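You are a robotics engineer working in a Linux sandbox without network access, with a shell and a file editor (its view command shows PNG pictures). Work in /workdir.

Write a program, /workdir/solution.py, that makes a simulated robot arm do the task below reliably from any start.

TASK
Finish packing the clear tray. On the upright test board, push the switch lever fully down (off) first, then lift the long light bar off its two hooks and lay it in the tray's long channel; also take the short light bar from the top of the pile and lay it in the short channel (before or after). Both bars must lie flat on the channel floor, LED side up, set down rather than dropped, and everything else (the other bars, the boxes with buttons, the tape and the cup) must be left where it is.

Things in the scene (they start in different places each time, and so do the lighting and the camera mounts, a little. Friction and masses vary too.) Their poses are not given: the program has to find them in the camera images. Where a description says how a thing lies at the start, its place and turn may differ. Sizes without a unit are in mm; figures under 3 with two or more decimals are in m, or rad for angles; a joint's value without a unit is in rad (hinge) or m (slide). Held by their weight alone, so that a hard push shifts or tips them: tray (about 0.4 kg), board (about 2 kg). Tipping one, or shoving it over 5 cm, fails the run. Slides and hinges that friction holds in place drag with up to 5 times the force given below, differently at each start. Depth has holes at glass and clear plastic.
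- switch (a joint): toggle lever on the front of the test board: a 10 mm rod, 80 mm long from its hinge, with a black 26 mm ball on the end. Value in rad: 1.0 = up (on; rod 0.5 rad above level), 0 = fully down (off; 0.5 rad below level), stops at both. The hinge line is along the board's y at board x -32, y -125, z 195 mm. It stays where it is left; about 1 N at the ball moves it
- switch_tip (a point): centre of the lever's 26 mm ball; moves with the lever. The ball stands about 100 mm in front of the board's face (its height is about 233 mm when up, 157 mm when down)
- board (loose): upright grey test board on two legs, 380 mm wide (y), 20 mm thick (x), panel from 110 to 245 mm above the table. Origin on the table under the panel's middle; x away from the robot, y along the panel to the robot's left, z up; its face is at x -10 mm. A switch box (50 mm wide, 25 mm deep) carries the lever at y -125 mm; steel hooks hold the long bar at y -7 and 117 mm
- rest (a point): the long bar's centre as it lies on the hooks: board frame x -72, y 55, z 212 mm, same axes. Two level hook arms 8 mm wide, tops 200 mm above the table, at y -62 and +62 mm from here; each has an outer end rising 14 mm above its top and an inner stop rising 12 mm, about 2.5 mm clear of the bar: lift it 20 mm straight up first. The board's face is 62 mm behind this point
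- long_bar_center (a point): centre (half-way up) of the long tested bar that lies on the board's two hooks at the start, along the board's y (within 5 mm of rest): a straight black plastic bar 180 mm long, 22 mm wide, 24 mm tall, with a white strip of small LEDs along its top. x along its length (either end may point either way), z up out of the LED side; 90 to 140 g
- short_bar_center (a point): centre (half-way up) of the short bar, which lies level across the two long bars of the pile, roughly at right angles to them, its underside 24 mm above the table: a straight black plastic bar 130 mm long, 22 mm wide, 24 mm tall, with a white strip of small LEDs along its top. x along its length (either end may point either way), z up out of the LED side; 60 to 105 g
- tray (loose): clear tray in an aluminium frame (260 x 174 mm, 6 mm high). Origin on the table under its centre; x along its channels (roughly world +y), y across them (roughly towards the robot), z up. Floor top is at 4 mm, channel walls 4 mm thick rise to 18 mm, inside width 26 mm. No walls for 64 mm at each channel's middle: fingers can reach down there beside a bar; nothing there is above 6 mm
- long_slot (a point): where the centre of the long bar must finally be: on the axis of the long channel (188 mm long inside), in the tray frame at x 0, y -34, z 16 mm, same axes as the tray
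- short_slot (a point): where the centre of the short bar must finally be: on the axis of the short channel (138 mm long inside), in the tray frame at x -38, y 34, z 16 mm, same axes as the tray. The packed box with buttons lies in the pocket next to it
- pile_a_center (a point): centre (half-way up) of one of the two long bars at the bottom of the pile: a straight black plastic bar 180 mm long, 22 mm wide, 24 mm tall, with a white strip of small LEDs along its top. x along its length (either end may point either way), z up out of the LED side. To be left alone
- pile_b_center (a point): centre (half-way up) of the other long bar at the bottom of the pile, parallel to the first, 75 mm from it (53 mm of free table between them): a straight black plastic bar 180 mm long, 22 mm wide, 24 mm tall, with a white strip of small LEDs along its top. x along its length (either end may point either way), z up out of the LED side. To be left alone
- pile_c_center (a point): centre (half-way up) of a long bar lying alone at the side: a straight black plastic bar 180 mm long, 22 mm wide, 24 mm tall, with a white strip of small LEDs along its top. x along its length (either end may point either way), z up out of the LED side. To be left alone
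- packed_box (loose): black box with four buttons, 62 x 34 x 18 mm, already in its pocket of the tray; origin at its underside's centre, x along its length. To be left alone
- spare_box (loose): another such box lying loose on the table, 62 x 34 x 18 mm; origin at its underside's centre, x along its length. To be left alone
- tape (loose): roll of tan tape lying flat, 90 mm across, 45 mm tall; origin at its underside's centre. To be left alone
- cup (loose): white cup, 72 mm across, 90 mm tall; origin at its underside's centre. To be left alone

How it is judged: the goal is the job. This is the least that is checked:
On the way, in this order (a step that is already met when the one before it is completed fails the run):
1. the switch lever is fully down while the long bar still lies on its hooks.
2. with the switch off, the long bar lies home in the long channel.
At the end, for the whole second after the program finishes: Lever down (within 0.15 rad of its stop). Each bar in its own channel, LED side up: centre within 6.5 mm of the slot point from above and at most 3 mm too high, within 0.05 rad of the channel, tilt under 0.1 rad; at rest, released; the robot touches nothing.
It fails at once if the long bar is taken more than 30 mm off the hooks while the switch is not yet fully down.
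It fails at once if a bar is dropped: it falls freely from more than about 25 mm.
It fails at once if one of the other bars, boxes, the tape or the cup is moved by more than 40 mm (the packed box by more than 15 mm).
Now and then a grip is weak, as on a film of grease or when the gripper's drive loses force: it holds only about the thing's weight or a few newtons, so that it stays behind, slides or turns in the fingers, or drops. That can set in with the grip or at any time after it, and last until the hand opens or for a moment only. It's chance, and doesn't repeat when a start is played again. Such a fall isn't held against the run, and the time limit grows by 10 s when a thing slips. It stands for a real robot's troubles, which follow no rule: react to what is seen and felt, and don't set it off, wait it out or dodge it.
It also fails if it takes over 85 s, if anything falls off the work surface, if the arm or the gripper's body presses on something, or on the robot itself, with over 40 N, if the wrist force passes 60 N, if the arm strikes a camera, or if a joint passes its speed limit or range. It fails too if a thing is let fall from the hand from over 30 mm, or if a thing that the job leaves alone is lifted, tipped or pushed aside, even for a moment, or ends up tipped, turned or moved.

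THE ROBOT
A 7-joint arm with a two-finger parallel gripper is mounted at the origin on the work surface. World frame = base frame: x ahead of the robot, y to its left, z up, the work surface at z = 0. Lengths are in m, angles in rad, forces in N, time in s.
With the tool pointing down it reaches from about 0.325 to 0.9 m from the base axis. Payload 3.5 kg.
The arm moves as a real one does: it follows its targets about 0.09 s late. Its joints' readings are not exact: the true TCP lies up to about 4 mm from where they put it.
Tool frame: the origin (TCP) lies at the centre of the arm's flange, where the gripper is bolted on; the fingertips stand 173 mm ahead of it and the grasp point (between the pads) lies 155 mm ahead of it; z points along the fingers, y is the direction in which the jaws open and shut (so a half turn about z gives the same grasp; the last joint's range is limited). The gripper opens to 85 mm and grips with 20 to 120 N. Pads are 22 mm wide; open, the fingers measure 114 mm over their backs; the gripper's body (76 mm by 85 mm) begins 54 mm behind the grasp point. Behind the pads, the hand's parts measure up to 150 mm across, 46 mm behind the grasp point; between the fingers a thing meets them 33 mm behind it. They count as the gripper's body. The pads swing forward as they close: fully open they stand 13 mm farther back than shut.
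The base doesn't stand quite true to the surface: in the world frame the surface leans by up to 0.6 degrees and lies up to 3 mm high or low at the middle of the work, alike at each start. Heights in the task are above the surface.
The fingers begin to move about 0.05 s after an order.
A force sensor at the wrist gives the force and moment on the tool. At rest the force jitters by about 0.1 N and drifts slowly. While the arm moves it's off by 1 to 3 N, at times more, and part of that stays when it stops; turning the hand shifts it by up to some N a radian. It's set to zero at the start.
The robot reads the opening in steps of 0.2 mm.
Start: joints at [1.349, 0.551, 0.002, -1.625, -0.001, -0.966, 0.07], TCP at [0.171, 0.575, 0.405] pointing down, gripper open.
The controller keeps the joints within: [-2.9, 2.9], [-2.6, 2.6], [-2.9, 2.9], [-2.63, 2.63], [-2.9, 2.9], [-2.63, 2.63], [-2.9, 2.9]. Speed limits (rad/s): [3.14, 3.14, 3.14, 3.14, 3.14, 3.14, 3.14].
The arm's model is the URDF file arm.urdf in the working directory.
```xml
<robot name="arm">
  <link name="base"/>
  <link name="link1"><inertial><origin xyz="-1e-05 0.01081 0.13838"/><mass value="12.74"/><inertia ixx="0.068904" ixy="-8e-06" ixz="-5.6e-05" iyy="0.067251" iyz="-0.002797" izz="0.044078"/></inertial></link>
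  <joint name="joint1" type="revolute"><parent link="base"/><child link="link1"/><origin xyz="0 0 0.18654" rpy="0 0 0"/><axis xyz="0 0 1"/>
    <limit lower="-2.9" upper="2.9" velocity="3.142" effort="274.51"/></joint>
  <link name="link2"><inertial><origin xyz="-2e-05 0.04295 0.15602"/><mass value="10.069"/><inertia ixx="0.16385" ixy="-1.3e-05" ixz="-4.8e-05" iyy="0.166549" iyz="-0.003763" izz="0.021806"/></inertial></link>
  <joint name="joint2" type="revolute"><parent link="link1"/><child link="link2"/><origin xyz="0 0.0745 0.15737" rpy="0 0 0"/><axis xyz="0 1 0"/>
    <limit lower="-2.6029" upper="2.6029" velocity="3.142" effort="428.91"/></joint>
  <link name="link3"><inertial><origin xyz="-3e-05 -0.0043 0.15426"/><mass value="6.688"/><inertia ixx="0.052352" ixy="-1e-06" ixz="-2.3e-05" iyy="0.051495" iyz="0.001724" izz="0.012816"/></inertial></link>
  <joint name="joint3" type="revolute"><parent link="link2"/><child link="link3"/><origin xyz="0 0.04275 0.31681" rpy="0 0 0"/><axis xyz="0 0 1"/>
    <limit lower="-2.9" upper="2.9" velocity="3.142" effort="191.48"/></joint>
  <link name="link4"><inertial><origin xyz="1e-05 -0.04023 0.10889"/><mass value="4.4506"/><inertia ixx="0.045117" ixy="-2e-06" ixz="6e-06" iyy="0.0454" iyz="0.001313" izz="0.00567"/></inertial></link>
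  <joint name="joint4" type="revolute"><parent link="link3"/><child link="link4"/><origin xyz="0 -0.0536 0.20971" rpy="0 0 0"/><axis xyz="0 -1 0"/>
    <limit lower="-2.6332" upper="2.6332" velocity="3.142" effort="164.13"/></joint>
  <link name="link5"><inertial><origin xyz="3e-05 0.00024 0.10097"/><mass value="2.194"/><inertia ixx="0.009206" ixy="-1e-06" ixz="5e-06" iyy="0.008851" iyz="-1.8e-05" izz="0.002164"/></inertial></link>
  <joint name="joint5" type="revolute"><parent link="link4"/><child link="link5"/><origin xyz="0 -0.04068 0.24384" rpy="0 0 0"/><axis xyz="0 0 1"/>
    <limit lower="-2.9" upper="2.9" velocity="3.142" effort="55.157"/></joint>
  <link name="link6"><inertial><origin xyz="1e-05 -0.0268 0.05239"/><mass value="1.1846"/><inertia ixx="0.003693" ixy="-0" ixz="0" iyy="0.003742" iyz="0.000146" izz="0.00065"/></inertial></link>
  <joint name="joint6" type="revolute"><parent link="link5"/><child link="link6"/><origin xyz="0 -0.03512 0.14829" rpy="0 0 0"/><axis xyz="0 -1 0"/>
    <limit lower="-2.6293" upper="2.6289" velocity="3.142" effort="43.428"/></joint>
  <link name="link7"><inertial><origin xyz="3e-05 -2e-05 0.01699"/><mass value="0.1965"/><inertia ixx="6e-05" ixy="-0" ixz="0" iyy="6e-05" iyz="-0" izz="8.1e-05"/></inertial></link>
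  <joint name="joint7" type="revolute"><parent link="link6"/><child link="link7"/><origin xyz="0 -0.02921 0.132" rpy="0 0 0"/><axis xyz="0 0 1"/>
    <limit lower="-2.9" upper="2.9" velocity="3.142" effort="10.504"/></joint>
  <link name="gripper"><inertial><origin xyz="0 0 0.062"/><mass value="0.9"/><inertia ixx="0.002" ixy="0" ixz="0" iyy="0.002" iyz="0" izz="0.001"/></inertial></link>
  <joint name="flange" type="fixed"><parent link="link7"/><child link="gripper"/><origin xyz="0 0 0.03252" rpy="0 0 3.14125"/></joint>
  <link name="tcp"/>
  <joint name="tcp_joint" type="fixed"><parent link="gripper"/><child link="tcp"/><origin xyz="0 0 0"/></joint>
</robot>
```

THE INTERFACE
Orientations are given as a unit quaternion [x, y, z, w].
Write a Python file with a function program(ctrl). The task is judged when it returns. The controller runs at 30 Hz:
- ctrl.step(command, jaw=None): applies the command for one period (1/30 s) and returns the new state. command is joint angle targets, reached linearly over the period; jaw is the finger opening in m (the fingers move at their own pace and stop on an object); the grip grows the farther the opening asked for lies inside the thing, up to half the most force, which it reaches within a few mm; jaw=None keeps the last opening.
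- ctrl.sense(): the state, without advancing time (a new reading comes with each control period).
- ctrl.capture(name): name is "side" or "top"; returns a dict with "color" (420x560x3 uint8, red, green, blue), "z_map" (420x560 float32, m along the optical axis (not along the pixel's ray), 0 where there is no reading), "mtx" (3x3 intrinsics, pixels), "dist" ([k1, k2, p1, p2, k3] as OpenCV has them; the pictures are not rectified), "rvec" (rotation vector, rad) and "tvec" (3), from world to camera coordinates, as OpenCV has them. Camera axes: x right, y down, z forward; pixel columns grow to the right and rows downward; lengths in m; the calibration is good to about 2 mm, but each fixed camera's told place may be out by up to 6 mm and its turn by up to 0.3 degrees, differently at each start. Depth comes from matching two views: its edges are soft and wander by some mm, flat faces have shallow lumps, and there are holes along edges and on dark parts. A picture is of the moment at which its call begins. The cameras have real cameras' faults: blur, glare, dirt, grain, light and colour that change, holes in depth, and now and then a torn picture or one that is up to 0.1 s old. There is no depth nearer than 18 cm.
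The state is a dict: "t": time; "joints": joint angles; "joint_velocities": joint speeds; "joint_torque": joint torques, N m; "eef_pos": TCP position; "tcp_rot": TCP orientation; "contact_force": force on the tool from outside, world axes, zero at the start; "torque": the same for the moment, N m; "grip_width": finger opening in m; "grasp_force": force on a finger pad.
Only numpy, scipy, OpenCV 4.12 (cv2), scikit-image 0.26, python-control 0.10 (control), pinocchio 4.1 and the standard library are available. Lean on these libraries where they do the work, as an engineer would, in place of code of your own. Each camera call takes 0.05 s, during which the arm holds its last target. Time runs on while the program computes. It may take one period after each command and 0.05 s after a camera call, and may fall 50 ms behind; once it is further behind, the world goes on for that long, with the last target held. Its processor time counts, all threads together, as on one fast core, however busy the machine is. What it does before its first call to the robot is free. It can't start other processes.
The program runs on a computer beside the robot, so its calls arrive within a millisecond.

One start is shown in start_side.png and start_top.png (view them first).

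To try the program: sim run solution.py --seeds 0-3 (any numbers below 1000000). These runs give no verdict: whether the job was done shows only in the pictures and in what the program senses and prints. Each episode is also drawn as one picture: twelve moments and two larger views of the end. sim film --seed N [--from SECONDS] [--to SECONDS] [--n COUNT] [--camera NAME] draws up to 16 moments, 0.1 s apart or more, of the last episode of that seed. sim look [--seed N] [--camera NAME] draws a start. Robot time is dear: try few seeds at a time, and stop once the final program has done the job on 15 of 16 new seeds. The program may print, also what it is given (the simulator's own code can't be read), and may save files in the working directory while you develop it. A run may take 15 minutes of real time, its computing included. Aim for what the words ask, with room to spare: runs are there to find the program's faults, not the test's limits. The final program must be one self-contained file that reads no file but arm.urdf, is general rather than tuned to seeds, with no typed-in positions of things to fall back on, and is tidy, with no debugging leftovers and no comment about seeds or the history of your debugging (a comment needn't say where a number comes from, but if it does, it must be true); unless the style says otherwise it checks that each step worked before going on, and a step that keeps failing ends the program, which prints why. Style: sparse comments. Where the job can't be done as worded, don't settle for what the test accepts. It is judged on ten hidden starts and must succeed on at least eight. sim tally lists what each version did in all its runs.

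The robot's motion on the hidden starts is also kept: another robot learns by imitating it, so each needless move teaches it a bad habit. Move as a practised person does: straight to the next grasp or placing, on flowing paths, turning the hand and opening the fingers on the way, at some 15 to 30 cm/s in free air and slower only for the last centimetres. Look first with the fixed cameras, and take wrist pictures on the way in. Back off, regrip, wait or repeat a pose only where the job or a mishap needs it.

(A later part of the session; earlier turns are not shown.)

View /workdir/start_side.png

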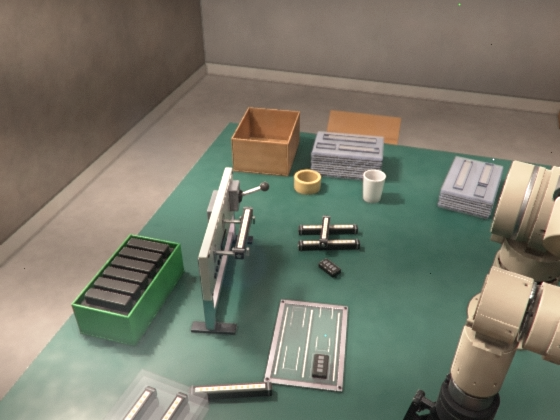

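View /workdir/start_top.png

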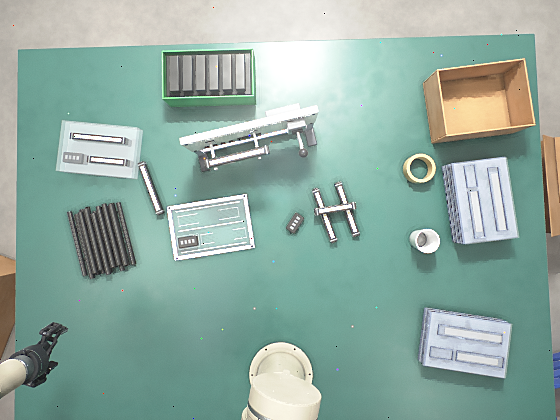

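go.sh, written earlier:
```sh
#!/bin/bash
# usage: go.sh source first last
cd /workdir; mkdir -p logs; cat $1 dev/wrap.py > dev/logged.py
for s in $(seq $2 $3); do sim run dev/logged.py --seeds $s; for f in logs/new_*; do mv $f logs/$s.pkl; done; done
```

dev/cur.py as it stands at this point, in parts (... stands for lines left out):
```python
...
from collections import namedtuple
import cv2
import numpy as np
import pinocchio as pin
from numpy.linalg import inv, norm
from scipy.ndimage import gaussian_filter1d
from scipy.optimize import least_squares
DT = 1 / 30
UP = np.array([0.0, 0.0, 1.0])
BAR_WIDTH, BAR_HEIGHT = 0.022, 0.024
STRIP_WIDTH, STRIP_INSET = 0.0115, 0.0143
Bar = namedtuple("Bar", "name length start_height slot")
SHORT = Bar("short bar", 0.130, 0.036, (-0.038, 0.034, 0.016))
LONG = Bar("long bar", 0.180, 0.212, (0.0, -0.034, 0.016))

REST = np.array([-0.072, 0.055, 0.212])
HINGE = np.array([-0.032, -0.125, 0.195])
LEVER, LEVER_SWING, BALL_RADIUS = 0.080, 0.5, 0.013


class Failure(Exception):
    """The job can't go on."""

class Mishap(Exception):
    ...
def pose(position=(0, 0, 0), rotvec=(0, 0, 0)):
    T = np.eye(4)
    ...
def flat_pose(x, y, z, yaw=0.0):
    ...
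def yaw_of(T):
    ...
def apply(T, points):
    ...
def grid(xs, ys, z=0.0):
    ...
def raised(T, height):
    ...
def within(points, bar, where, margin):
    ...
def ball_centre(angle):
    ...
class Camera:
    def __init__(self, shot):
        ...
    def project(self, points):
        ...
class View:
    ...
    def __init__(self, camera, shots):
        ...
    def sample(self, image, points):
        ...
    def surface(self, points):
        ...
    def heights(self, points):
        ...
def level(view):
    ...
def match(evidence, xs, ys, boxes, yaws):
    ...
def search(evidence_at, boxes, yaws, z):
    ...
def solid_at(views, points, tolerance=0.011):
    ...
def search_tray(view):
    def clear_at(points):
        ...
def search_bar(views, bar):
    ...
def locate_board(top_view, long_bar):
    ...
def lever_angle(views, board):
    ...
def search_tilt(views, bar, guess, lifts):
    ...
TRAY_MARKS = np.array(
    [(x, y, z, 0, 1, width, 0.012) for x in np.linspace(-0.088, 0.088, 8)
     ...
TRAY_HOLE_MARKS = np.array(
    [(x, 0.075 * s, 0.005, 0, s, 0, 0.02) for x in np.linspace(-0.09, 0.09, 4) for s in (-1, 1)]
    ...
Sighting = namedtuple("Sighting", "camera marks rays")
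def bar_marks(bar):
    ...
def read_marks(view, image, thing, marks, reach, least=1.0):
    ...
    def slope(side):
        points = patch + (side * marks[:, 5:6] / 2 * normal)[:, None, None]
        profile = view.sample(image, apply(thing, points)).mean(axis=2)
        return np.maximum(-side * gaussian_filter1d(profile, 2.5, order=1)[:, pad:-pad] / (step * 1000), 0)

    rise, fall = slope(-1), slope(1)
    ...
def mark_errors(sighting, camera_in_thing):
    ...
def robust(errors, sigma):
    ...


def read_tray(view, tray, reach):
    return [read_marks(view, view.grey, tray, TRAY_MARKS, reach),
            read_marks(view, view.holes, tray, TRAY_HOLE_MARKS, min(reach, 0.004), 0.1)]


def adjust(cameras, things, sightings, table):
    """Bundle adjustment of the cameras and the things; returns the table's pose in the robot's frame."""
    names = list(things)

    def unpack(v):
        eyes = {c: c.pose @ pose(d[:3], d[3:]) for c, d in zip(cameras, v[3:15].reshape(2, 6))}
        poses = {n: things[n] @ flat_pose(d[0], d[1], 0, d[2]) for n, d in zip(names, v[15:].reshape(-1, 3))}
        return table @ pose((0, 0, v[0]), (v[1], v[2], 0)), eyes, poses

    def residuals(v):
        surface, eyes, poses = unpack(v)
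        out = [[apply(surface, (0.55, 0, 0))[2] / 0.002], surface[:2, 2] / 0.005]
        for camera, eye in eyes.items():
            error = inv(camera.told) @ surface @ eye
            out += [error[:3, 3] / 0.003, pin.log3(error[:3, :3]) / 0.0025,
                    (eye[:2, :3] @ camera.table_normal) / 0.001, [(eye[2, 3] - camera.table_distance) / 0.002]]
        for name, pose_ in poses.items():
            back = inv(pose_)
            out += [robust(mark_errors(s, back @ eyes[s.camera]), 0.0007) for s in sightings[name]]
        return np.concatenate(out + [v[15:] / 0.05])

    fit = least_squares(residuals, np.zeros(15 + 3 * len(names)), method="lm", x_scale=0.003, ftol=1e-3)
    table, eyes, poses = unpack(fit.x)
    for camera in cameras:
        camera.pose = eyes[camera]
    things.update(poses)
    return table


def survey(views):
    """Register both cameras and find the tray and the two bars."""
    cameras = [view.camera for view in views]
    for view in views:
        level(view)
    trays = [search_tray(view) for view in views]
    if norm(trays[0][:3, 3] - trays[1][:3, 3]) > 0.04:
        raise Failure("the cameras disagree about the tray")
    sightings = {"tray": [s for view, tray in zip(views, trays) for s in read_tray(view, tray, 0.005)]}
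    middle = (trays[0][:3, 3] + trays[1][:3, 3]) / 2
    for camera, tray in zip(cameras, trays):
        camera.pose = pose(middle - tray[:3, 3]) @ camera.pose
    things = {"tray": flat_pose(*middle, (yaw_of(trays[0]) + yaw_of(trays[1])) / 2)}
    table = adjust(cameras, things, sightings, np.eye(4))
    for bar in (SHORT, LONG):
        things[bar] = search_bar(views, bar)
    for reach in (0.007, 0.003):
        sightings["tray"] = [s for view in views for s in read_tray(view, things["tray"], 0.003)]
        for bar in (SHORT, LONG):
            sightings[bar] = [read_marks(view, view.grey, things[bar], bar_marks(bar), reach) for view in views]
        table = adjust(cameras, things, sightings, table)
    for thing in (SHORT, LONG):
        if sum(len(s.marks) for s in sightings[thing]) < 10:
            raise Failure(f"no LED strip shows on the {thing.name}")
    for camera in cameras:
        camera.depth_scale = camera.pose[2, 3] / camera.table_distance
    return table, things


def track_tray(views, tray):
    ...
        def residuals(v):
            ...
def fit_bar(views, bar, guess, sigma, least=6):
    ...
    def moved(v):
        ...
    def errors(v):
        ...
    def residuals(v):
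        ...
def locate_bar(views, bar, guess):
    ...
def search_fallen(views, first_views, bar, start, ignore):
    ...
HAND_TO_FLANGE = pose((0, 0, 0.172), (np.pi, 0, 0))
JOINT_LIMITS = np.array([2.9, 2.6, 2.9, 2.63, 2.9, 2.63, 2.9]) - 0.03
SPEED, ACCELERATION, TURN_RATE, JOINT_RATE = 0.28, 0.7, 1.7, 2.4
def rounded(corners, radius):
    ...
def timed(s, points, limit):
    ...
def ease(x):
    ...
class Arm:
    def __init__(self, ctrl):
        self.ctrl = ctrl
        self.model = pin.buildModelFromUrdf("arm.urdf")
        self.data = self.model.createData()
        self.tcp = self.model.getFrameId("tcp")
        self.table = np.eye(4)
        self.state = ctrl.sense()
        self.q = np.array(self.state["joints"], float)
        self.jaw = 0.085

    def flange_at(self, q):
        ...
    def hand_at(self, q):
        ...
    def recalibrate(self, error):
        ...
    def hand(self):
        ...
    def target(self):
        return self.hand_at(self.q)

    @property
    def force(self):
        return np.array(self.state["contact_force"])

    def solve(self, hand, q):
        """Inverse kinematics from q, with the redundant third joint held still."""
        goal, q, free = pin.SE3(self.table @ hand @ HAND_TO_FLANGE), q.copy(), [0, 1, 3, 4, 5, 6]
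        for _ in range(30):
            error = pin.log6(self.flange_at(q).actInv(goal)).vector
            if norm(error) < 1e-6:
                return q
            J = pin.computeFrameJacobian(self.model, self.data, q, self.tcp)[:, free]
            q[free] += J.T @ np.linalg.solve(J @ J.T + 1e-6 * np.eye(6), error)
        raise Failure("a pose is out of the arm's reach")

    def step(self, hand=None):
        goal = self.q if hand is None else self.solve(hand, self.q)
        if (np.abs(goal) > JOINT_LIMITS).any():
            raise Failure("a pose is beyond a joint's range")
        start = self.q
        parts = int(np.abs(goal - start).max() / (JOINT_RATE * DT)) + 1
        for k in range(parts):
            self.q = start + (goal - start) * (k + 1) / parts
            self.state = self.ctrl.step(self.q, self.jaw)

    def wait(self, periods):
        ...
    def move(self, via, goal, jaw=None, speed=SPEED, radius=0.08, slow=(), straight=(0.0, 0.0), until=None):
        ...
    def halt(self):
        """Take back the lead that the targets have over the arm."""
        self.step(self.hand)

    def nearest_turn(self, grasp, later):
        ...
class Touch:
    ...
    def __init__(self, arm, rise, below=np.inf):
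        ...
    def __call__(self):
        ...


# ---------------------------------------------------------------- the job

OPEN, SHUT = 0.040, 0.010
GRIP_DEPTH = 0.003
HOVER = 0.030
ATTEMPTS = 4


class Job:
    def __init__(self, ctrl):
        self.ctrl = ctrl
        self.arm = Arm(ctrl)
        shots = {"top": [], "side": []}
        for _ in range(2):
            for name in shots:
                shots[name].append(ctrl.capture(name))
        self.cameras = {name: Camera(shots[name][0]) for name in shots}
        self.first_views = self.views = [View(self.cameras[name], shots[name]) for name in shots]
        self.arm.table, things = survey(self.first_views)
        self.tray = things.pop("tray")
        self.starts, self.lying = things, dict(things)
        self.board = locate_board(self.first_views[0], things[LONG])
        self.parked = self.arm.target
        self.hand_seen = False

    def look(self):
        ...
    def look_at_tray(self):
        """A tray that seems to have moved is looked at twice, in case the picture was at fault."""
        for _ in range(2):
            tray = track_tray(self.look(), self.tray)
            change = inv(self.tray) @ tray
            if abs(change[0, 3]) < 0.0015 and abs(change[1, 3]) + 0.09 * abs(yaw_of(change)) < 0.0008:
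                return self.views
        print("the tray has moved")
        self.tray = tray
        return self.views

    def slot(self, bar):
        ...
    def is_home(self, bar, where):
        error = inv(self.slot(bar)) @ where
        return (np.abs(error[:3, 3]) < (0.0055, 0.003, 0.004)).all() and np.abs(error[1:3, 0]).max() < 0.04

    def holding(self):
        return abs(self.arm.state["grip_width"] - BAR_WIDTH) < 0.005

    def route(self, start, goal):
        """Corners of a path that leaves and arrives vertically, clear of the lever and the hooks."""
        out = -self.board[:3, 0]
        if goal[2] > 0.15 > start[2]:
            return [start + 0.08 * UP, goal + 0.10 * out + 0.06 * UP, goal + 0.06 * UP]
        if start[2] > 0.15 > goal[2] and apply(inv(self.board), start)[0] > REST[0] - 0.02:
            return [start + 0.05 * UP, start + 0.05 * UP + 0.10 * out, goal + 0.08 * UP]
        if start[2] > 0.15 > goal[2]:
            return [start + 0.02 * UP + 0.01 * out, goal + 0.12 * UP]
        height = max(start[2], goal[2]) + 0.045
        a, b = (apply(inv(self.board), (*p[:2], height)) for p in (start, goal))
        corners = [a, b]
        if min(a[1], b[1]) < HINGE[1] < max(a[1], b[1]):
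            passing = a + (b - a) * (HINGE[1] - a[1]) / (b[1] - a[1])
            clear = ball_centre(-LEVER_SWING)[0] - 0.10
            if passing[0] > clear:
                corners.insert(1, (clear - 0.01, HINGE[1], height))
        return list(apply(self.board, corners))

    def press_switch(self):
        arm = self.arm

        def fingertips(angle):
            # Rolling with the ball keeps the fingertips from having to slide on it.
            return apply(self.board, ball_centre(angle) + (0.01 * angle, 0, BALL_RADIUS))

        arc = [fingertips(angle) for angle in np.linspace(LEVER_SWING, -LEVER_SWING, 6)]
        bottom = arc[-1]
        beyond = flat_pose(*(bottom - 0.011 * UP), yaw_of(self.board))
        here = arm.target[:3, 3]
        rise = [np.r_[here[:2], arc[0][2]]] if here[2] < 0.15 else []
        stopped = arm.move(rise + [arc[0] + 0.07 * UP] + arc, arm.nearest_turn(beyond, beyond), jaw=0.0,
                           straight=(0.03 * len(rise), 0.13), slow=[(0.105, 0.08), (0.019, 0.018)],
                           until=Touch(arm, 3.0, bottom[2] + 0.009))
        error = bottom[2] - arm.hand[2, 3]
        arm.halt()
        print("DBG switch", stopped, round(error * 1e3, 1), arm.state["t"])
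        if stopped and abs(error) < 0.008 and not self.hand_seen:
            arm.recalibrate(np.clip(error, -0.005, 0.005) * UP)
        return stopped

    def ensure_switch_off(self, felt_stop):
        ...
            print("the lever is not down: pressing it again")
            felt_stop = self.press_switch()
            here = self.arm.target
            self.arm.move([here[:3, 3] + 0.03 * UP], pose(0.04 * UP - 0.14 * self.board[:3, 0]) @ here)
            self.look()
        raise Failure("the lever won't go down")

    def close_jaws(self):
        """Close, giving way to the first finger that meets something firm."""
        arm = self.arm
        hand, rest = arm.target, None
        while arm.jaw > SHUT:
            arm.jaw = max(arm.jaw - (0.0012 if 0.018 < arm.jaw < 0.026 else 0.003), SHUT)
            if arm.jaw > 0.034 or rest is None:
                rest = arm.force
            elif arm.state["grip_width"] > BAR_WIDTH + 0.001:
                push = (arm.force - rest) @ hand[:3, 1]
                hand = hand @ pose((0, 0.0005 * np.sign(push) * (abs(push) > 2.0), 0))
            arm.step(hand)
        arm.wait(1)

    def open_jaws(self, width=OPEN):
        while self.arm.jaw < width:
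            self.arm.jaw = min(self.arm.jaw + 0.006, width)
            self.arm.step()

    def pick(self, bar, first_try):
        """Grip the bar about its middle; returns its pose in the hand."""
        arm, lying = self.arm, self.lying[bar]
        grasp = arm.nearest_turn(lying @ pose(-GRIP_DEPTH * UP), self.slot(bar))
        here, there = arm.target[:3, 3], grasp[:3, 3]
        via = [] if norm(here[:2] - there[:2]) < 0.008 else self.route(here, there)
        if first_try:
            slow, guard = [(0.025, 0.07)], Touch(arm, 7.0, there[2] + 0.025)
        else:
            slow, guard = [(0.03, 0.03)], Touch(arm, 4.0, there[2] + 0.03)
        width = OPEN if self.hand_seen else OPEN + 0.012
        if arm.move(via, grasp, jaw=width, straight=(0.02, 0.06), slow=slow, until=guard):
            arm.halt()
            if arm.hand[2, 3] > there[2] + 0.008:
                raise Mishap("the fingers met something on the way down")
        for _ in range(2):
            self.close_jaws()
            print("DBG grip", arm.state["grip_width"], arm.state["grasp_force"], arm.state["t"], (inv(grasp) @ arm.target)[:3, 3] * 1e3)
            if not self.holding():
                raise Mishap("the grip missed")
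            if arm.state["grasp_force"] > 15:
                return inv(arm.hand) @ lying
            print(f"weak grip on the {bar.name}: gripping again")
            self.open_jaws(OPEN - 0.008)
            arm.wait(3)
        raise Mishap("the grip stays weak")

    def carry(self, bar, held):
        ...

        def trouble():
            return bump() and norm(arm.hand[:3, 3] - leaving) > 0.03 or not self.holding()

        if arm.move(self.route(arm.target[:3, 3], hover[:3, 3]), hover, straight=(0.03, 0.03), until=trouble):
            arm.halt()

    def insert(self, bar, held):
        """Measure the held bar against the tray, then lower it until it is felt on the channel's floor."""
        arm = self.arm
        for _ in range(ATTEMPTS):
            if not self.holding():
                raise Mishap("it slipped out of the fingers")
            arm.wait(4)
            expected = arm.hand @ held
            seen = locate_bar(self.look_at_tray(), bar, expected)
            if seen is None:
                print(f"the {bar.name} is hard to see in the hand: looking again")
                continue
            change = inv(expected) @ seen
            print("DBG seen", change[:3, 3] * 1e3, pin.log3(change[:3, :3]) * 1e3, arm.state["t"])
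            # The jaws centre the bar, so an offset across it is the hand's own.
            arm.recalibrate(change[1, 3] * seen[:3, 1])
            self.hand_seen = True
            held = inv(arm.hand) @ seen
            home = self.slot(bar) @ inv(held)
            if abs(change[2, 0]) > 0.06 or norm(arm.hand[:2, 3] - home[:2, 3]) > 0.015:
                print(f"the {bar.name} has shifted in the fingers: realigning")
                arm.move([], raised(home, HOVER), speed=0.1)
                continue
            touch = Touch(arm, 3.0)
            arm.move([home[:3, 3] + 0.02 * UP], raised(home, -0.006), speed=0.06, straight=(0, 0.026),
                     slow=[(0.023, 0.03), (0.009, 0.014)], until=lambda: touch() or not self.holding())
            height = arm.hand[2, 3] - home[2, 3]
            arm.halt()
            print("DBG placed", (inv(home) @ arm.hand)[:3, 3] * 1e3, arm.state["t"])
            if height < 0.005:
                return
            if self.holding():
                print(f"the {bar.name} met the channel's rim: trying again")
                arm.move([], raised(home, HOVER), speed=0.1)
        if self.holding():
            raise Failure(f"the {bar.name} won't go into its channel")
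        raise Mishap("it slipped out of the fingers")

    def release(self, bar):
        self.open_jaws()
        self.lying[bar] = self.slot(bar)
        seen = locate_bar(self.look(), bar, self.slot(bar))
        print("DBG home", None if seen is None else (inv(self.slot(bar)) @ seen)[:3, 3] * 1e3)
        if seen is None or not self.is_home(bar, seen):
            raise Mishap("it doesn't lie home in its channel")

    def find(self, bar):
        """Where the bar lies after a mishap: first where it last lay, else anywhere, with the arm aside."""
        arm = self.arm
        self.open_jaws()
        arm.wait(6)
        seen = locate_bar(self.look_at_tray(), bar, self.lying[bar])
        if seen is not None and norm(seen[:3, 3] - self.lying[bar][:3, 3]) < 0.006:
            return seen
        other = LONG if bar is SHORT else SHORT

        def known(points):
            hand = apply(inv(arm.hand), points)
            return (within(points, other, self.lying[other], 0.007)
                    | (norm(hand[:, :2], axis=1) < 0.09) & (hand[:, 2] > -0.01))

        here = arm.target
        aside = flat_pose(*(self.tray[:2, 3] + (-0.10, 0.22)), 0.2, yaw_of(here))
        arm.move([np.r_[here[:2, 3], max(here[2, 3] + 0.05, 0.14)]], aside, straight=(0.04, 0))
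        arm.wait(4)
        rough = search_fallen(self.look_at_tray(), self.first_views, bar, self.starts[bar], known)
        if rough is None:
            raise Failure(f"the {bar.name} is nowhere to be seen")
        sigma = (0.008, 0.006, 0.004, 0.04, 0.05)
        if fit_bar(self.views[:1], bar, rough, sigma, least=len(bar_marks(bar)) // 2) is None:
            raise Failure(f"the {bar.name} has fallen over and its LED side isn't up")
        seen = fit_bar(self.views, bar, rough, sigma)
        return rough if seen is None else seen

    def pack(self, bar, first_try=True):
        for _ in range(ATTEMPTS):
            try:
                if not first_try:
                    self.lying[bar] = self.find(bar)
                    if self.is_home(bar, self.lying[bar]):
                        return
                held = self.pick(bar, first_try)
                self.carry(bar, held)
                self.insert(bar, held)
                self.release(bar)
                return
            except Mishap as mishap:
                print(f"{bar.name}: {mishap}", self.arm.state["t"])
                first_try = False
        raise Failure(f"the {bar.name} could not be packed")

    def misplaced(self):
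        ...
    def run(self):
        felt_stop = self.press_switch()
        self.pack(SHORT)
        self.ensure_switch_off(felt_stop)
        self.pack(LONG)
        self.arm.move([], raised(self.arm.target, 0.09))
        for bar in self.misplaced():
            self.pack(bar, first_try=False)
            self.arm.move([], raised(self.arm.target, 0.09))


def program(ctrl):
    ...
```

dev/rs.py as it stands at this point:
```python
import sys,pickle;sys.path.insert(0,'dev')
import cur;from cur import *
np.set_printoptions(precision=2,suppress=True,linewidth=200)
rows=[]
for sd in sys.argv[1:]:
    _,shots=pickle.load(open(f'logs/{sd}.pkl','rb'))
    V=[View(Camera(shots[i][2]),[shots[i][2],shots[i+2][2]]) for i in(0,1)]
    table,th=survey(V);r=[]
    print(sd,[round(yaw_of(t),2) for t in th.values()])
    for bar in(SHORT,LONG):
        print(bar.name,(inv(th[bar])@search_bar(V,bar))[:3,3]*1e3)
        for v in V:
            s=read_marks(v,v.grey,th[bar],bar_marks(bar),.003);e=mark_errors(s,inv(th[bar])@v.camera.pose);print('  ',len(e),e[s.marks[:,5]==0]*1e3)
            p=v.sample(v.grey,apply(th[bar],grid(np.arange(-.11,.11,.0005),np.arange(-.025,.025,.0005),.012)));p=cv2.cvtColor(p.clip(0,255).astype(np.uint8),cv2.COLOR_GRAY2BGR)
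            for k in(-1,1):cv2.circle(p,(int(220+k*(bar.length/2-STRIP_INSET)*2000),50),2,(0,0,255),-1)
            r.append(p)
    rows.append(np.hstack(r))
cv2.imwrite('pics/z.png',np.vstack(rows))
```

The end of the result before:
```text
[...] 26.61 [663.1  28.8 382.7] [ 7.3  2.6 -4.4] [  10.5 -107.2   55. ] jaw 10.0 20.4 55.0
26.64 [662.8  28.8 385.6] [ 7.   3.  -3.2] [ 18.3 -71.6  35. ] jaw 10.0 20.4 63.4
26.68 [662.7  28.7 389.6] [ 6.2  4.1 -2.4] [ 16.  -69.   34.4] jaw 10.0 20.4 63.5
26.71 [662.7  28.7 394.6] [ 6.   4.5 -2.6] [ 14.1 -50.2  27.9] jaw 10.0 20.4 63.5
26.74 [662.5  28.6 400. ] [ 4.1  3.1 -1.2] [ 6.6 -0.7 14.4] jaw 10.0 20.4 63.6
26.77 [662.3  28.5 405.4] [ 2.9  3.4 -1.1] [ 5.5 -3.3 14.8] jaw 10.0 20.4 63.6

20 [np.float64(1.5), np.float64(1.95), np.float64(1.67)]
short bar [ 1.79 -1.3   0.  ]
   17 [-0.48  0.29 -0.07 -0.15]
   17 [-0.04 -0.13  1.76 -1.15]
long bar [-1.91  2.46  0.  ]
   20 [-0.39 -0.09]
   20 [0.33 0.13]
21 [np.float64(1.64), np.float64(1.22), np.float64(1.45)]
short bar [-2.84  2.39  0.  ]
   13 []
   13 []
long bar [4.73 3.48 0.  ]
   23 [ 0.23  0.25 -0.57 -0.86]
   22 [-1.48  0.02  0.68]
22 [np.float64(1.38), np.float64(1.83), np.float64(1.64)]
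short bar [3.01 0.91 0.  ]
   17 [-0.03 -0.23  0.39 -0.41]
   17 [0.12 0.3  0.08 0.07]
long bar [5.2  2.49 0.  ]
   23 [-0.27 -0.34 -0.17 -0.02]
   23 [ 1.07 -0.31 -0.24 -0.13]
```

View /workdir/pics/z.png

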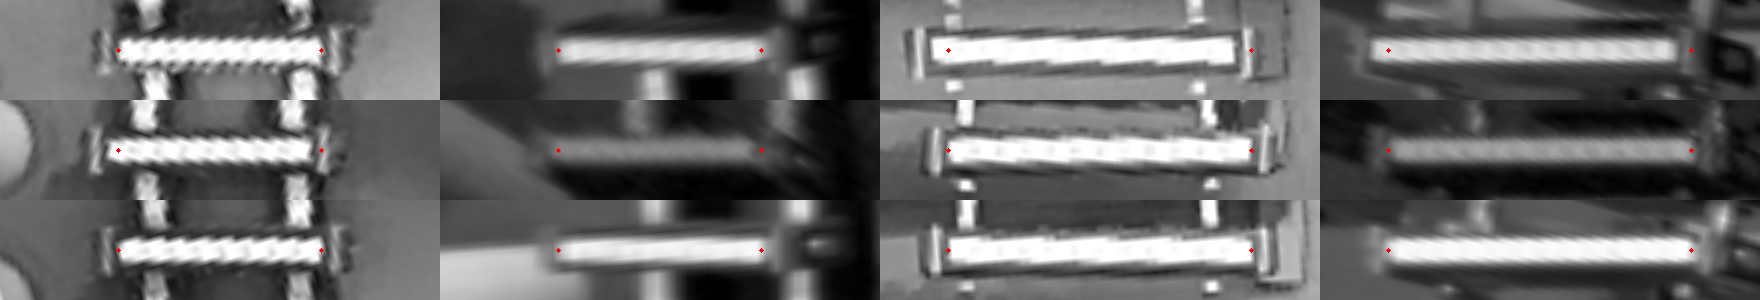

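```bash
cd /workdir; cat > dev/ed.py <<'E'
class Ed:
    def __init__(s,p='dev/cur.py'):s.p=p;s.t=open(p).read()
    def r(s,a,b):
        assert s.t.count(a)==1,(s.t.count(a),a);s.t=s.t.replace(a,b)
    def between(s,a,b,new):
        i=s.t.index(a);j=s.t.index(b,i);s.t=s.t[:i]+new+s.t[j:]
    def save(s):open(s.p,'w').write(s.t)
E
python - <<'E'
import sys;sys.path.insert(0,'dev')
from ed import Ed
e=Ed()
e.r('''.mean(axis=2)
''','''.mean(axis=2)
        # Only an edge's first drop counts: a bright end cap lies just beyond the strip's end.
        profile = np.where(marks[:, 5:6] > 0, profile, np.minimum.accumulate(profile, axis=1))
''')
e.r("def adjust(cameras, things, sightings, table):","def adjust(cameras, things, sightings, table, sigma=0.0007):")
e.r("back @ eyes[s.camera]), 0.0007)","back @ eyes[s.camera]), sigma)")
e.r("for reach in (0.007, 0.003):","for reach, sigma in ((0.011, 0.002), (0.004, 0.0007)):")
e.r('''        table = adjust(cameras, things, sightings, table)
''','''        table = adjust(cameras, things, sightings, table, sigma)
''')
e.save()
E
cat > dev/rs2.py <<'E'
import sys,pickle;sys.path.insert(0,'dev')
import cur;from cur import *
np.set_printoptions(precision=1,suppress=True,linewidth=220)
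for sd in sys.argv[1:]:
    if sd[0]=='s':
        d=pickle.load(open(f'data/{sd}.pkl','rb'));shots=[(n,0,d[n][k]) for k in(0,1) for n in('top','side')]
    else:_,shots=pickle.load(open(f'logs/{sd}.pkl','rb'))
    V=[View(Camera(shots[i][2]),[shots[i][2],shots[i+2][2]]) for i in(0,1)]
    table,th=survey(V);o=''
    for bar in(SHORT,LONG):
        for v in V:
            s=read_marks(v,v.grey,th[bar],bar_marks(bar),.003);e=mark_errors(s,inv(th[bar])@v.camera.pose);o+=f' {len(e)}/{(s.marks[:,5]==0).sum()}/{abs(e).max()*1e3:.1f}'
    b=locate_board(V[0],th[LONG]);b0=th[LONG]@pose((0,0,0),(0,0,-np.pi/2))@pose(-REST)
    print(sd,o,'ball',(inv(b0)@b)[:2,3]*1e3,lever_angle(V,b).round(2),end=' long later: ')
    for k in range(4,len(shots),2):
        W=[View(V[i].camera,[shots[k+i][2]]) for i in(0,1)]
        r=locate_bar(W,LONG,th[LONG])
        print('-' if r is None else np.r_[(inv(th[LONG])@r)[:3,3],yaw_of(inv(th[LONG])@r)]*1e3,end=' ')
    print()
E
python dev/rs2.py s0 s2 s3 s4 s5 s6 s7 1 8 9 10 11 20 21 22 23 24 25 26 27
```

```text
s0  17/4/0.2 17/4/0.7 23/4/1.1 23/4/0.5 ball [-2. -3.] 0.4 long later: 
s2  17/4/0.9 17/4/1.0 23/4/0.4 23/4/0.5 ball [-2.5  4. ] 0.4 long later: 
s3  17/4/0.9 17/4/0.9 23/4/0.6 23/4/0.9 ball [-1.  4.] 0.4 long later: 
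s4  17/4/0.8 17/4/1.5 23/4/0.3 23/4/2.0 ball [-1.5  7. ] 0.35 long later: 
s5  17/4/1.0 17/4/2.0 23/4/0.8 23/4/0.9 ball [-2.5  7. ] 0.4 long later: 
s6  17/4/0.4 17/4/0.6 23/4/0.8 23/4/0.5 ball [-0.5  1. ] 0.45 long later: 
s7  17/4/0.4 17/4/1.7 23/4/1.5 23/4/1.2 ball [-0.5 -3. ] 0.5 long later: 
1  17/4/1.5 17/4/1.0 23/4/0.4 23/4/1.3 ball [-2.5  2. ] 0.4 long later: [ 0.2 -0.1 -0.4  2.7] - - 
8  17/4/1.1 17/4/1.8 23/4/0.8 23/4/1.4 ball [-1.5  4. ] 0.4 long later: [-0.2 -0.1 -0.5  0.8] [-0.1 -0.1 -0.5  0.8] - - - 
9  17/4/0.6 17/4/1.0 23/4/0.7 23/4/0.9 ball [-1. -4.] 0.45 long later: [-0.4 -1.  -0.3  6.3] [-0.4 -1.  -0.3  6. ] - - - 
10  17/4/0.6 17/4/0.6 23/4/0.6 23/4/2.0 ball [-2.  3.] 0.4 long later: [ 0.2 -0.1 -0.4  2. ] [ 0.1 -0.1 -0.5  1.9] - - - 
11  17/4/1.1 17/4/1.3 23/4/0.9 23/4/0.6 ball [-1.  5.] 0.4 long later: [-0.2 -0.1 -0.3  0. ] [-0.3 -0.  -0.2 -0.9] - - - 
20  17/4/0.4 17/4/1.7 23/4/0.6 23/4/0.4 ball [1.5 0. ] 0.5 long later: [-0.2 -1.3  0.2  6.7] [-0.4 -1.4 -0.2  6.1] - - - 
21  17/4/0.8 17/4/1.5 23/4/0.7 23/4/2.7 ball [-1. -3.] 0.5 long later: [-0.1 -0.8 -0.2  4.4] [-0.1 -0.8 -0.2  4.6] - - - 
22  17/4/0.5 17/4/0.5 23/4/0.5 23/4/1.0 ball [ 1. -5.] 0.5 long later: [-0.9 -3.  -0.1 10. ] [-0.6 -2.9  0.2 10.1] [-0.9 -3.  -0.2  9.7] [-0.9 -3.  -0.1  9.7] - - - 
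23  17/4/1.6 17/4/1.0 23/4/1.1 23/4/0.3 ball [-1. -3.] 0.45 long later: [ 0. -0. -0.  0.] [ 0.1 -0.   0.  -0.3] [ 0.1 -0.  -0.  -0.6] - - - 
24  17/4/1.1 17/4/0.7 23/4/0.3 23/4/0.9 ball [-1.5  5. ] 0.4 long later: [ 0.  -0.   0.1  2.3] [0.1 0.  0.2 2.1] - - - 
25  17/4/0.7 17/4/2.2 23/4/0.7 23/4/0.9 ball [-0.5  6. ] 0.5 long later: [-0.2 -2.  -0.2  7.7] [-0.2 -2.1 -0.2  6.8] [-0.2 -2.  -0.1  8.1] - - - 
26  17/4/0.6 15/2/2.1 23/4/0.7 21/2/2.2 ball [-2.5  6. ] 0.45 long later: [-0.1 -0.1  0.6 -2.7] [-0.1 -0.   0.5 -2.8] - - - 
27  17/4/0.5 17/4/0.7 23/4/0.7 23/4/1.5 ball [-1.  3.] 0.35 long later: [-0.1 -0.  -0.  -0.7] [-0.1  0.   0.2 -1.1] - - -
```

```bash
cd /workdir; python - <<'E'
import sys;sys.path.insert(0,'dev')
from ed import Ed
e=Ed()
e.r('''        self.q = np.array(self.state["joints"], float)
''','''        self.q = np.array(self.state["joints"], float)
        self.last_step = np.zeros(7)
''')
e.r('''        for k in range(parts):
''','''        self.last_step = (goal - start) / parts
        for k in range(parts):
''')
e.r('''        """Take back the lead that the targets have over the arm."""
        self.step(self.hand)
''','''        """Stop at a contact, taking back the lead that the targets have over the arm."""
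        self.step(self.hand)

    def brake(self):
        """Come smoothly to rest in free air."""
        for share in (0.75, 0.5, 0.25, 0.0):
            self.q = self.q + share * self.last_step
            self.state = self.ctrl.step(self.q, self.jaw)
''')
e.r('''    def solve(self''','''    @property
    def side_push(self):
        """The force on the fingertips along the jaws' travel, from the moment, which is the quieter signal."""
        along_pads = (self.table @ self.target)[:3, 0]
        return np.array(self.state["torque"]) @ along_pads / HAND_TO_FLANGE[2, 3]

    def solve(self''')
e.between('    def route(','    def press_switch','''    def route(self, start, goal):
        """Corners of a path that leaves and arrives vertically, clear of the lever and the hooks."""
        a, b = apply(inv(self.board), [start, goal])
        out = np.array([-1.0, 0, 0])
        if b[2] > HIGH > a[2]:
            corners = [a + 0.08 * UP, b + 0.10 * out + 0.06 * UP, b + 0.06 * UP]
        elif a[2] > HIGH > b[2] and a[0] > REST[0] - 0.02:
            corners = [a + 0.05 * UP, a + 0.05 * UP + 0.10 * out, b + 0.08 * UP]
        elif a[2] > HIGH > b[2]:
            corners = [a + 0.02 * UP + 0.01 * out, b + 0.12 * UP]
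        else:
            corners = [np.r_[p[:2], max(a[2], b[2]) + 0.045] for p in (a, b)]
        if b[2] < HIGH < a[2] and b[0] > CLEAR_OF_HOOKS and HINGE[1] - 0.05 < b[1] < 0.19:
            corners[-1:] = [np.array([CLEAR_OF_LEVER, b[1], b[2] + h]) for h in (0.14, 0.05)] + [b + 0.05 * UP]
        for i, (p, q) in enumerate(zip(corners, corners[1:])):
            if min(p[1], q[1]) < HINGE[1] - 0.02 and max(p[1], q[1]) > HINGE[1] + 0.02:
                passing = p + (q - p) * (HINGE[1] - p[1]) / (q[1] - p[1])
                if passing[0] > CLEAR_OF_LEVER:
                    corners.insert(i + 1, np.r_[CLEAR_OF_LEVER - 0.01, passing[1:]])
                    break
        return list(apply(self.board, corners))

    def grasp_on(self, bar):
        """The hand's pose for a grip as near the bar's middle as the board leaves room for."""
        for along in (0, 0.008, -0.008, 0.016, -0.016):
            grasp = self.lying[bar] @ pose((along, 0, -GRIP_DEPTH))
            wrist = apply(inv(self.board) @ grasp, 0.17 * UP)
            to_hooks = np.hypot(min(wrist[0] - HOOK_TIP, 0), np.abs(wrist[1] - HOOKS).min())
            to_ball = norm(wrist[:2] - ball_centre(-LEVER_SWING)[:2])
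            beside_board = abs(wrist[1]) > 0.26
            if grasp[2, 3] > HIGH or beside_board or wrist[0] < -0.085 and to_hooks > 0.048 and to_ball > 0.06:
                return self.arm.nearest_turn(grasp, self.slot(bar))
        raise Failure(f"the {bar.name} lies too close to the board to be gripped")

''')
e.r('''HINGE = np''','''HOOKS, HOOK_TIP = np.array([-0.007, 0.117]), -0.092
HINGE = np''')
e.r('''ATTEMPTS = 4
''','''HIGH = 0.15
CLEAR_OF_HOOKS, CLEAR_OF_LEVER = HOOK_TIP - 0.065, ball_centre(-LEVER_SWING)[0] - 0.10
WEAK_GRIP = 12.0
ATTEMPTS = 4
''')
e.r('''            # Rolling with the ball keeps the fingertips from having to slide on it.
            return apply(self.board, ball_centre(angle) + (0.01 * angle, 0, BALL_RADIUS))
''','''            # Running a little ahead of the rolling ball makes friction help the lever, not jam it.
            lead = np.interp(angle, (-LEVER_SWING, -0.1, LEVER_SWING), (-0.0065, -0.005, 0.006))
            return apply(self.board, ball_centre(angle) + (lead, 0, BALL_RADIUS))
''')
e.r('''        here = arm.target[:3, 3]
        rise = [np.r_[here[:2], arc[0][2]]] if here[2] < 0.15 else []''','''        here = arm.target[:3, 3]
        rise = [np.r_[here[:2], arc[0][2] + 0.03]] if here[2] < 0.2 else []''')
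e.r("rise + [arc[0] + 0.07 * UP] + arc,","rise + [arc[0] + 0.07 * UP] + arc,")
e.between('    def close_jaws','    def open_jaws','''    def close_jaws(self):
        """Close, giving way to whichever finger meets the bar first."""
        arm = self.arm
        hand, pushes = arm.target, []
        while arm.jaw > SHUT:
            arm.jaw = max(arm.jaw - (0.0013 if 0.019 < arm.jaw < 0.029 else 0.003), SHUT)
            pushes.append(arm.side_push)
            push = pushes[-1] - np.median(pushes[:4])
            if abs(push) > 0.6 and arm.state["grip_width"] > BAR_WIDTH + 0.002:
                hand = hand @ pose((0, 0.0006 * np.sign(push), 0))
            arm.step(hand)

''')
e.between('    def pick(','    def insert','''    def reach(self, bar, first_try):
        arm = self.arm
        grasp = self.grasp_on(bar)
        here, there = arm.target[:3, 3], grasp[:3, 3]
        via = [] if norm(here[:2] - there[:2]) < 0.008 else self.route(here, there)
        if first_try:
            slow, guard = [(0.025, 0.07)], Touch(arm, 7.0, there[2] + 0.025)
        else:
            slow, guard = [(0.035, 0.06), (0.022, 0.03)], Touch(arm, 4.0, there[2] + 0.03)
        width = OPEN if self.hand_seen else OPEN + 0.01
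        if arm.move(via, grasp, jaw=width, straight=(0.02, 0.06), slow=slow, until=guard):
            arm.halt()
            if arm.hand[2, 3] > there[2] + 0.008:
                raise Mishap("the fingers met something on the way down")

    def carry(self, bar):
        """Grip the bar and bring it over its channel; returns its pose in the hand."""
        arm = self.arm
        for _ in range(ATTEMPTS):
            self.close_jaws()
            print("DBG grip", arm.state["grip_width"], arm.state["grasp_force"], arm.state["t"], (inv(self.lying[bar]) @ arm.target)[:3, 3] * 1e3)
            if not self.holding():
                raise Mishap("the grip missed")
            grasp = arm.target
            held = self.centred(inv(grasp) @ self.lying[bar])
            hover = raised(self.slot(bar), HOVER) @ inv(held)
            bump = Touch(arm, 8.0, hover[2, 3] + 0.03)

            def weak_at_lift():
                return arm.state["grasp_force"] < WEAK_GRIP and norm(arm.hand[:3, 3] - grasp[:3, 3]) < 0.006

            def bumped():
                return bump() and norm(arm.hand[:3, 3] - grasp[:3, 3]) > 0.03

            if not arm.move(self.route(grasp[:3, 3], hover[:3, 3]), hover, straight=(0.03, 0.03),
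                            until=lambda: weak_at_lift() or bumped() or not self.holding()):
                return held
            if not self.holding():
                arm.brake()
                raise Mishap("it slipped out of the fingers")
            if not weak_at_lift():
                arm.halt()
                return held
            print(f"weak grip on the {bar.name}: gripping again", arm.state["t"])
            arm.halt()
            arm.move([], grasp, speed=0.025, until=Touch(arm, 6.0))
            self.open_jaws(OPEN - 0.006)
            arm.move([], grasp, speed=0.025)
        raise Failure(f"the grip on the {bar.name} stays weak")

    @staticmethod
    def centred(held):
        """The closed jaws leave a bar midway between them and square to the pads."""
        axis = held[:3, 0] * np.sign(held[0, 0])
        twin = flat_pose(0, 0, 0, np.pi * (held[0, 0] < 0))
        return pose(held[:3, 3] * (1, 0, 1), (0, -np.arctan2(axis[2], axis[0]), 0)) @ twin

''')
e.r("        for _ in range(ATTEMPTS):\n            if not self.holding():","        for attempt in range(ATTEMPTS):\n            if not self.holding():")
e.r('''            if seen is None:
                print(f"the {bar.name} is hard to see in the hand: looking again")
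                continue
''','''            if seen is None:
                print(f"the {bar.name} is hard to see in the hand")
                if attempt == 0:
                    continue
                seen = expected
''')
e.r("raised(home, -0.006), speed=0.06, straight=(0, 0.026),\n                     slow=[(0.023, 0.03), (0.009, 0.014)]","raised(home, -0.005), speed=0.06, straight=(0, 0.025),\n                     slow=[(0.022, 0.03), (0.008, 0.014)]")
e.between('''        here = arm.target
        aside''','''        sigma = (0.008, 0.006, 0.004''','''        for _ in range(2):
            self.swing_aside()
            rough = search_fallen(self.look_at_tray(), self.first_views, bar, self.starts[bar], known)
            if rough is not None:
                break
        else:
            raise Failure(f"the {bar.name} is nowhere to be seen")
''')
e.r('''    def find(self''','''    def swing_aside(self):
        here = self.arm.target
        bearing = min(np.arctan2(here[1, 3], here[0, 3]) + 0.5, 1.3)
        aside = flat_pose(0.45 * np.cos(bearing), 0.45 * np.sin(bearing), max(here[2, 3], 0.18), yaw_of(here))
        self.arm.move([here[:3, 3] + 0.04 * UP], aside, straight=(0.03, 0))
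        self.arm.wait(4)

    def find(self''')
e.r('''                held = self.pick(bar, first_try)
                self.carry(bar, held)
                self.insert(bar, held)
''','''                self.reach(bar, first_try)
                self.insert(bar, self.carry(bar))
''')
e.r("        self.parked = self.arm.target\n","")
e.r('''        self.pack(LONG)
''','''        self.track_long_bar()
        self.pack(LONG)
''')
e.r('''    def close_jaws''','''    def track_long_bar(self):
        """Pressing the switch can nudge the board."""
        seen = fit_bar(self.views, LONG, self.lying[LONG], (0.002, 0.004, 0.001, 0.005, 0.02), least=15)
        if seen is not None:
            print("DBG nudged", (inv(self.lying[LONG]) @ seen)[:3, 3] * 1e3)
            seen = flat_pose(*seen[:2, 3], LONG.start_height, yaw_of(seen))
            self.board = seen @ inv(self.lying[LONG]) @ self.board
            self.lying[LONG] = seen

    def close_jaws''')
e.save()
E
cat > dev/f.sh <<'E'
grep -v -e drawn -e printed -e '1 run' -e 'DBG home' -e 'DBG lever -0.5' -e placed | cut -c1-170 | sed 's/(forces.*limit)//'
E
dev/go.sh dev/cur.py 22 22 | sh dev/f.sh; dev/go.sh dev/cur.py 25 25 | sh dev/f.sh;  python dev/pl.py 22 4.3 6.2 | awk 'NR%2'; python dev/pl.py 22
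```

View /workdir/pics/p.png

```text
seed 22: ran (22.52 s, 0.23 s of it while the program computed)
  peaks : {'wrist_N': 16.49, 'joint_speed': 0.47}
    DBG switch True 2.9 6.025
    DBG grip 0.020592 59.182453751564026 8.7583 [ 0.  -0.6 -3. ]
    DBG seen [-2.06  1.35 -0.05] [ 0.    1.59 -9.09] 11.5917
    DBG nudged [-1.12 -1.01 -0.09]
    DBG grip 0.020592 59.315122961997986 16.2917 [-0.  -1.2 -3. ]
    DBG seen [ 0.33  0.23 -0.21] [-0.    6.7  -4.04] 18.8583
    DBG final [array([ 1.21, -0.07, -0.16]), array([-0.41, -0.16, -0.48])] -0.5
    done: the switch is off and both bars are in the tray
seed 25: ran (21.41 s, 0.24 s of it while the program computed)
  peaks : {'wrist_N': 13.16, 'joint_speed': 0.56}
    DBG switch True 0.9 5.9083
    DBG grip 0.020592 59.151259660720825 8.575 [ 0.  0. -3.]
    DBG seen [0.17 1.35 0.21] [-0.    8.23 -2.1 ] 10.775
    DBG nudged [-0.03 -0.07 -0.14]
    DBG grip 0.020592 59.54415321350098 15.2417 [-0.  0. -3.]
    DBG seen [0.28 0.29 0.65] [-0.   -0.06  0.8 ] 17.7417
    DBG final [array([ 0.05, -0.39, -0.03]), array([-0.03, -0.52, -0.11])] -0.5
    done: the switch is off and both bars are in the tray
4.33 [ 649.2 -157.   424.8] [-0.1  2.5 -0.6] [ 6.7 -0.7  5.7] jaw 0.0 0.0 0.0
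4.39 [ 648.7 -157.   420.2] [-0.3  2.4  0. ] [ 5.5 -2.   5.2] jaw 0.0 0.0 0.0
4.46 [ 647.2 -157.1  415.4] [-3.3  3.9  5.6] [ 8.  56.   6.1] jaw 0.0 -0.0 2.9
4.53 [ 644.5 -157.3  410.9] [-3.1  4.3  6.3] [15.  64.8  7.4] jaw 0.0 0.0 2.8
4.59 [ 641.7 -157.5  406.1] [-2.6  2.8  5.1] [15.7 52.4  6.2] jaw 0.0 0.0 2.5
4.66 [ 639.3 -157.6  401.5] [-2.   3.2  4.3] [18.5 37.7  6.7] jaw 0.0 0.0 2.2
4.72 [ 637.1 -157.7  397.1] [-1.9  4.   4.7] [25.5 37.   6.2] jaw 0.0 0.0 2.1
4.79 [ 635.3 -157.9  391.9] [-2.2  4.   4.3] [32.6 32.8  7.6] jaw 0.0 0.0 2.0
4.86 [ 633.7 -158.1  386.5] [-1.4  5.   4.9] [39.5 22.9  7.1] jaw 0.0 0.0 1.8
4.92 [ 632.4 -158.2  381. ] [-0.8  5.4  3. ] [44.8 13.6  7.5] jaw 0.0 0.0 1.8
4.99 [ 631.6 -158.3  375.6] [0.  5.3 3.3] [48.4  9.4  7.4] jaw 0.0 0.0 1.7
5.06 [ 631.2 -158.3  370.2] [-1.1  4.4  3.7] [51.4 16.2  7.2] jaw 0.0 0.0 1.7
5.12 [ 631.4 -158.4  364.7] [-2.6  5.   3.1] [51.6 35.7  8.8] jaw 0.0 0.0 1.7
5.19 [ 632.  -158.5  359.2] [-4.3  4.9  2.4] [61.5 56.1  9.1] jaw 0.0 0.0 1.7
5.26 [ 633.1 -158.6  353.8] [-3.1  5.5  2.8] [61.2 59.2  9.2] jaw 0.0 0.0 1.7
5.33 [ 634.2 -158.8  349.5] [-2.6  5.   1.6] [61.6 43.6  8.9] jaw 0.0 0.0 1.7
5.39 [ 634.8 -158.7  347.4] [-2.1  4.6  2.8] [51.6 46.2  8.7] jaw 0.0 0.0 1.7
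5.46 [ 635.1 -158.6  346.9] [-3.6  4.8  2.9] [50.9 74.2  8.7] jaw 0.0 0.0 1.7
5.53 [ 635.6 -158.6  346.6] [-3.7  3.8  3.1] [28.3 73.4  8.3] jaw 0.0 0.0 1.7
5.59 [ 636.1 -158.7  345.9] [-3.6  3.3  2.9] [20.2 74.3  7.8] jaw 0.0 0.0 1.7
5.66 [ 636.5 -158.7  344.8] [-4.3  3.2  2.4] [12.7 76.5  7.9] jaw 0.0 0.0 1.7
5.72 [ 636.9 -158.6  343.5] [-3.9  2.5  2.2] [ 9.2 75.4  6.9] jaw 0.0 0.0 1.7
5.79 [ 637.2 -158.5  342.3] [-4.4  3.   2.8] [ 5.1 75.2  6.9] jaw 0.0 0.0 1.7
5.86 [ 637.6 -158.4  341.1] [-3.9  2.   2.6] [ 2.7 75.4  7.2] jaw 0.0 0.0 1.7
5.92 [ 637.9 -158.4  340. ] [-4.1  2.   2. ] [ 0.7 77.6  6.8] jaw 0.0 0.0 1.7
5.99 [ 638.1 -158.4  339.2] [-5.8  2.7  7.7] [ 12.9 106.9   8. ] jaw 0.0 0.0 4.6
6.06 [ 638.2 -158.4  339. ] [-6.7  2.8 10.6] [ 16.7 120.    8.9] jaw 0.0 0.0 6.1
6.12 [ 638.1 -158.4  339.1] [-5.9  2.6  7.3] [ 14.  105.5   7.9] jaw 0.0 0.0 4.4
6.19 [ 637.9 -158.3  339.7] [-2.9  1.9  1.2] [-10.7  62.7   6.6] jaw 0.0 -0.0 1.2
```

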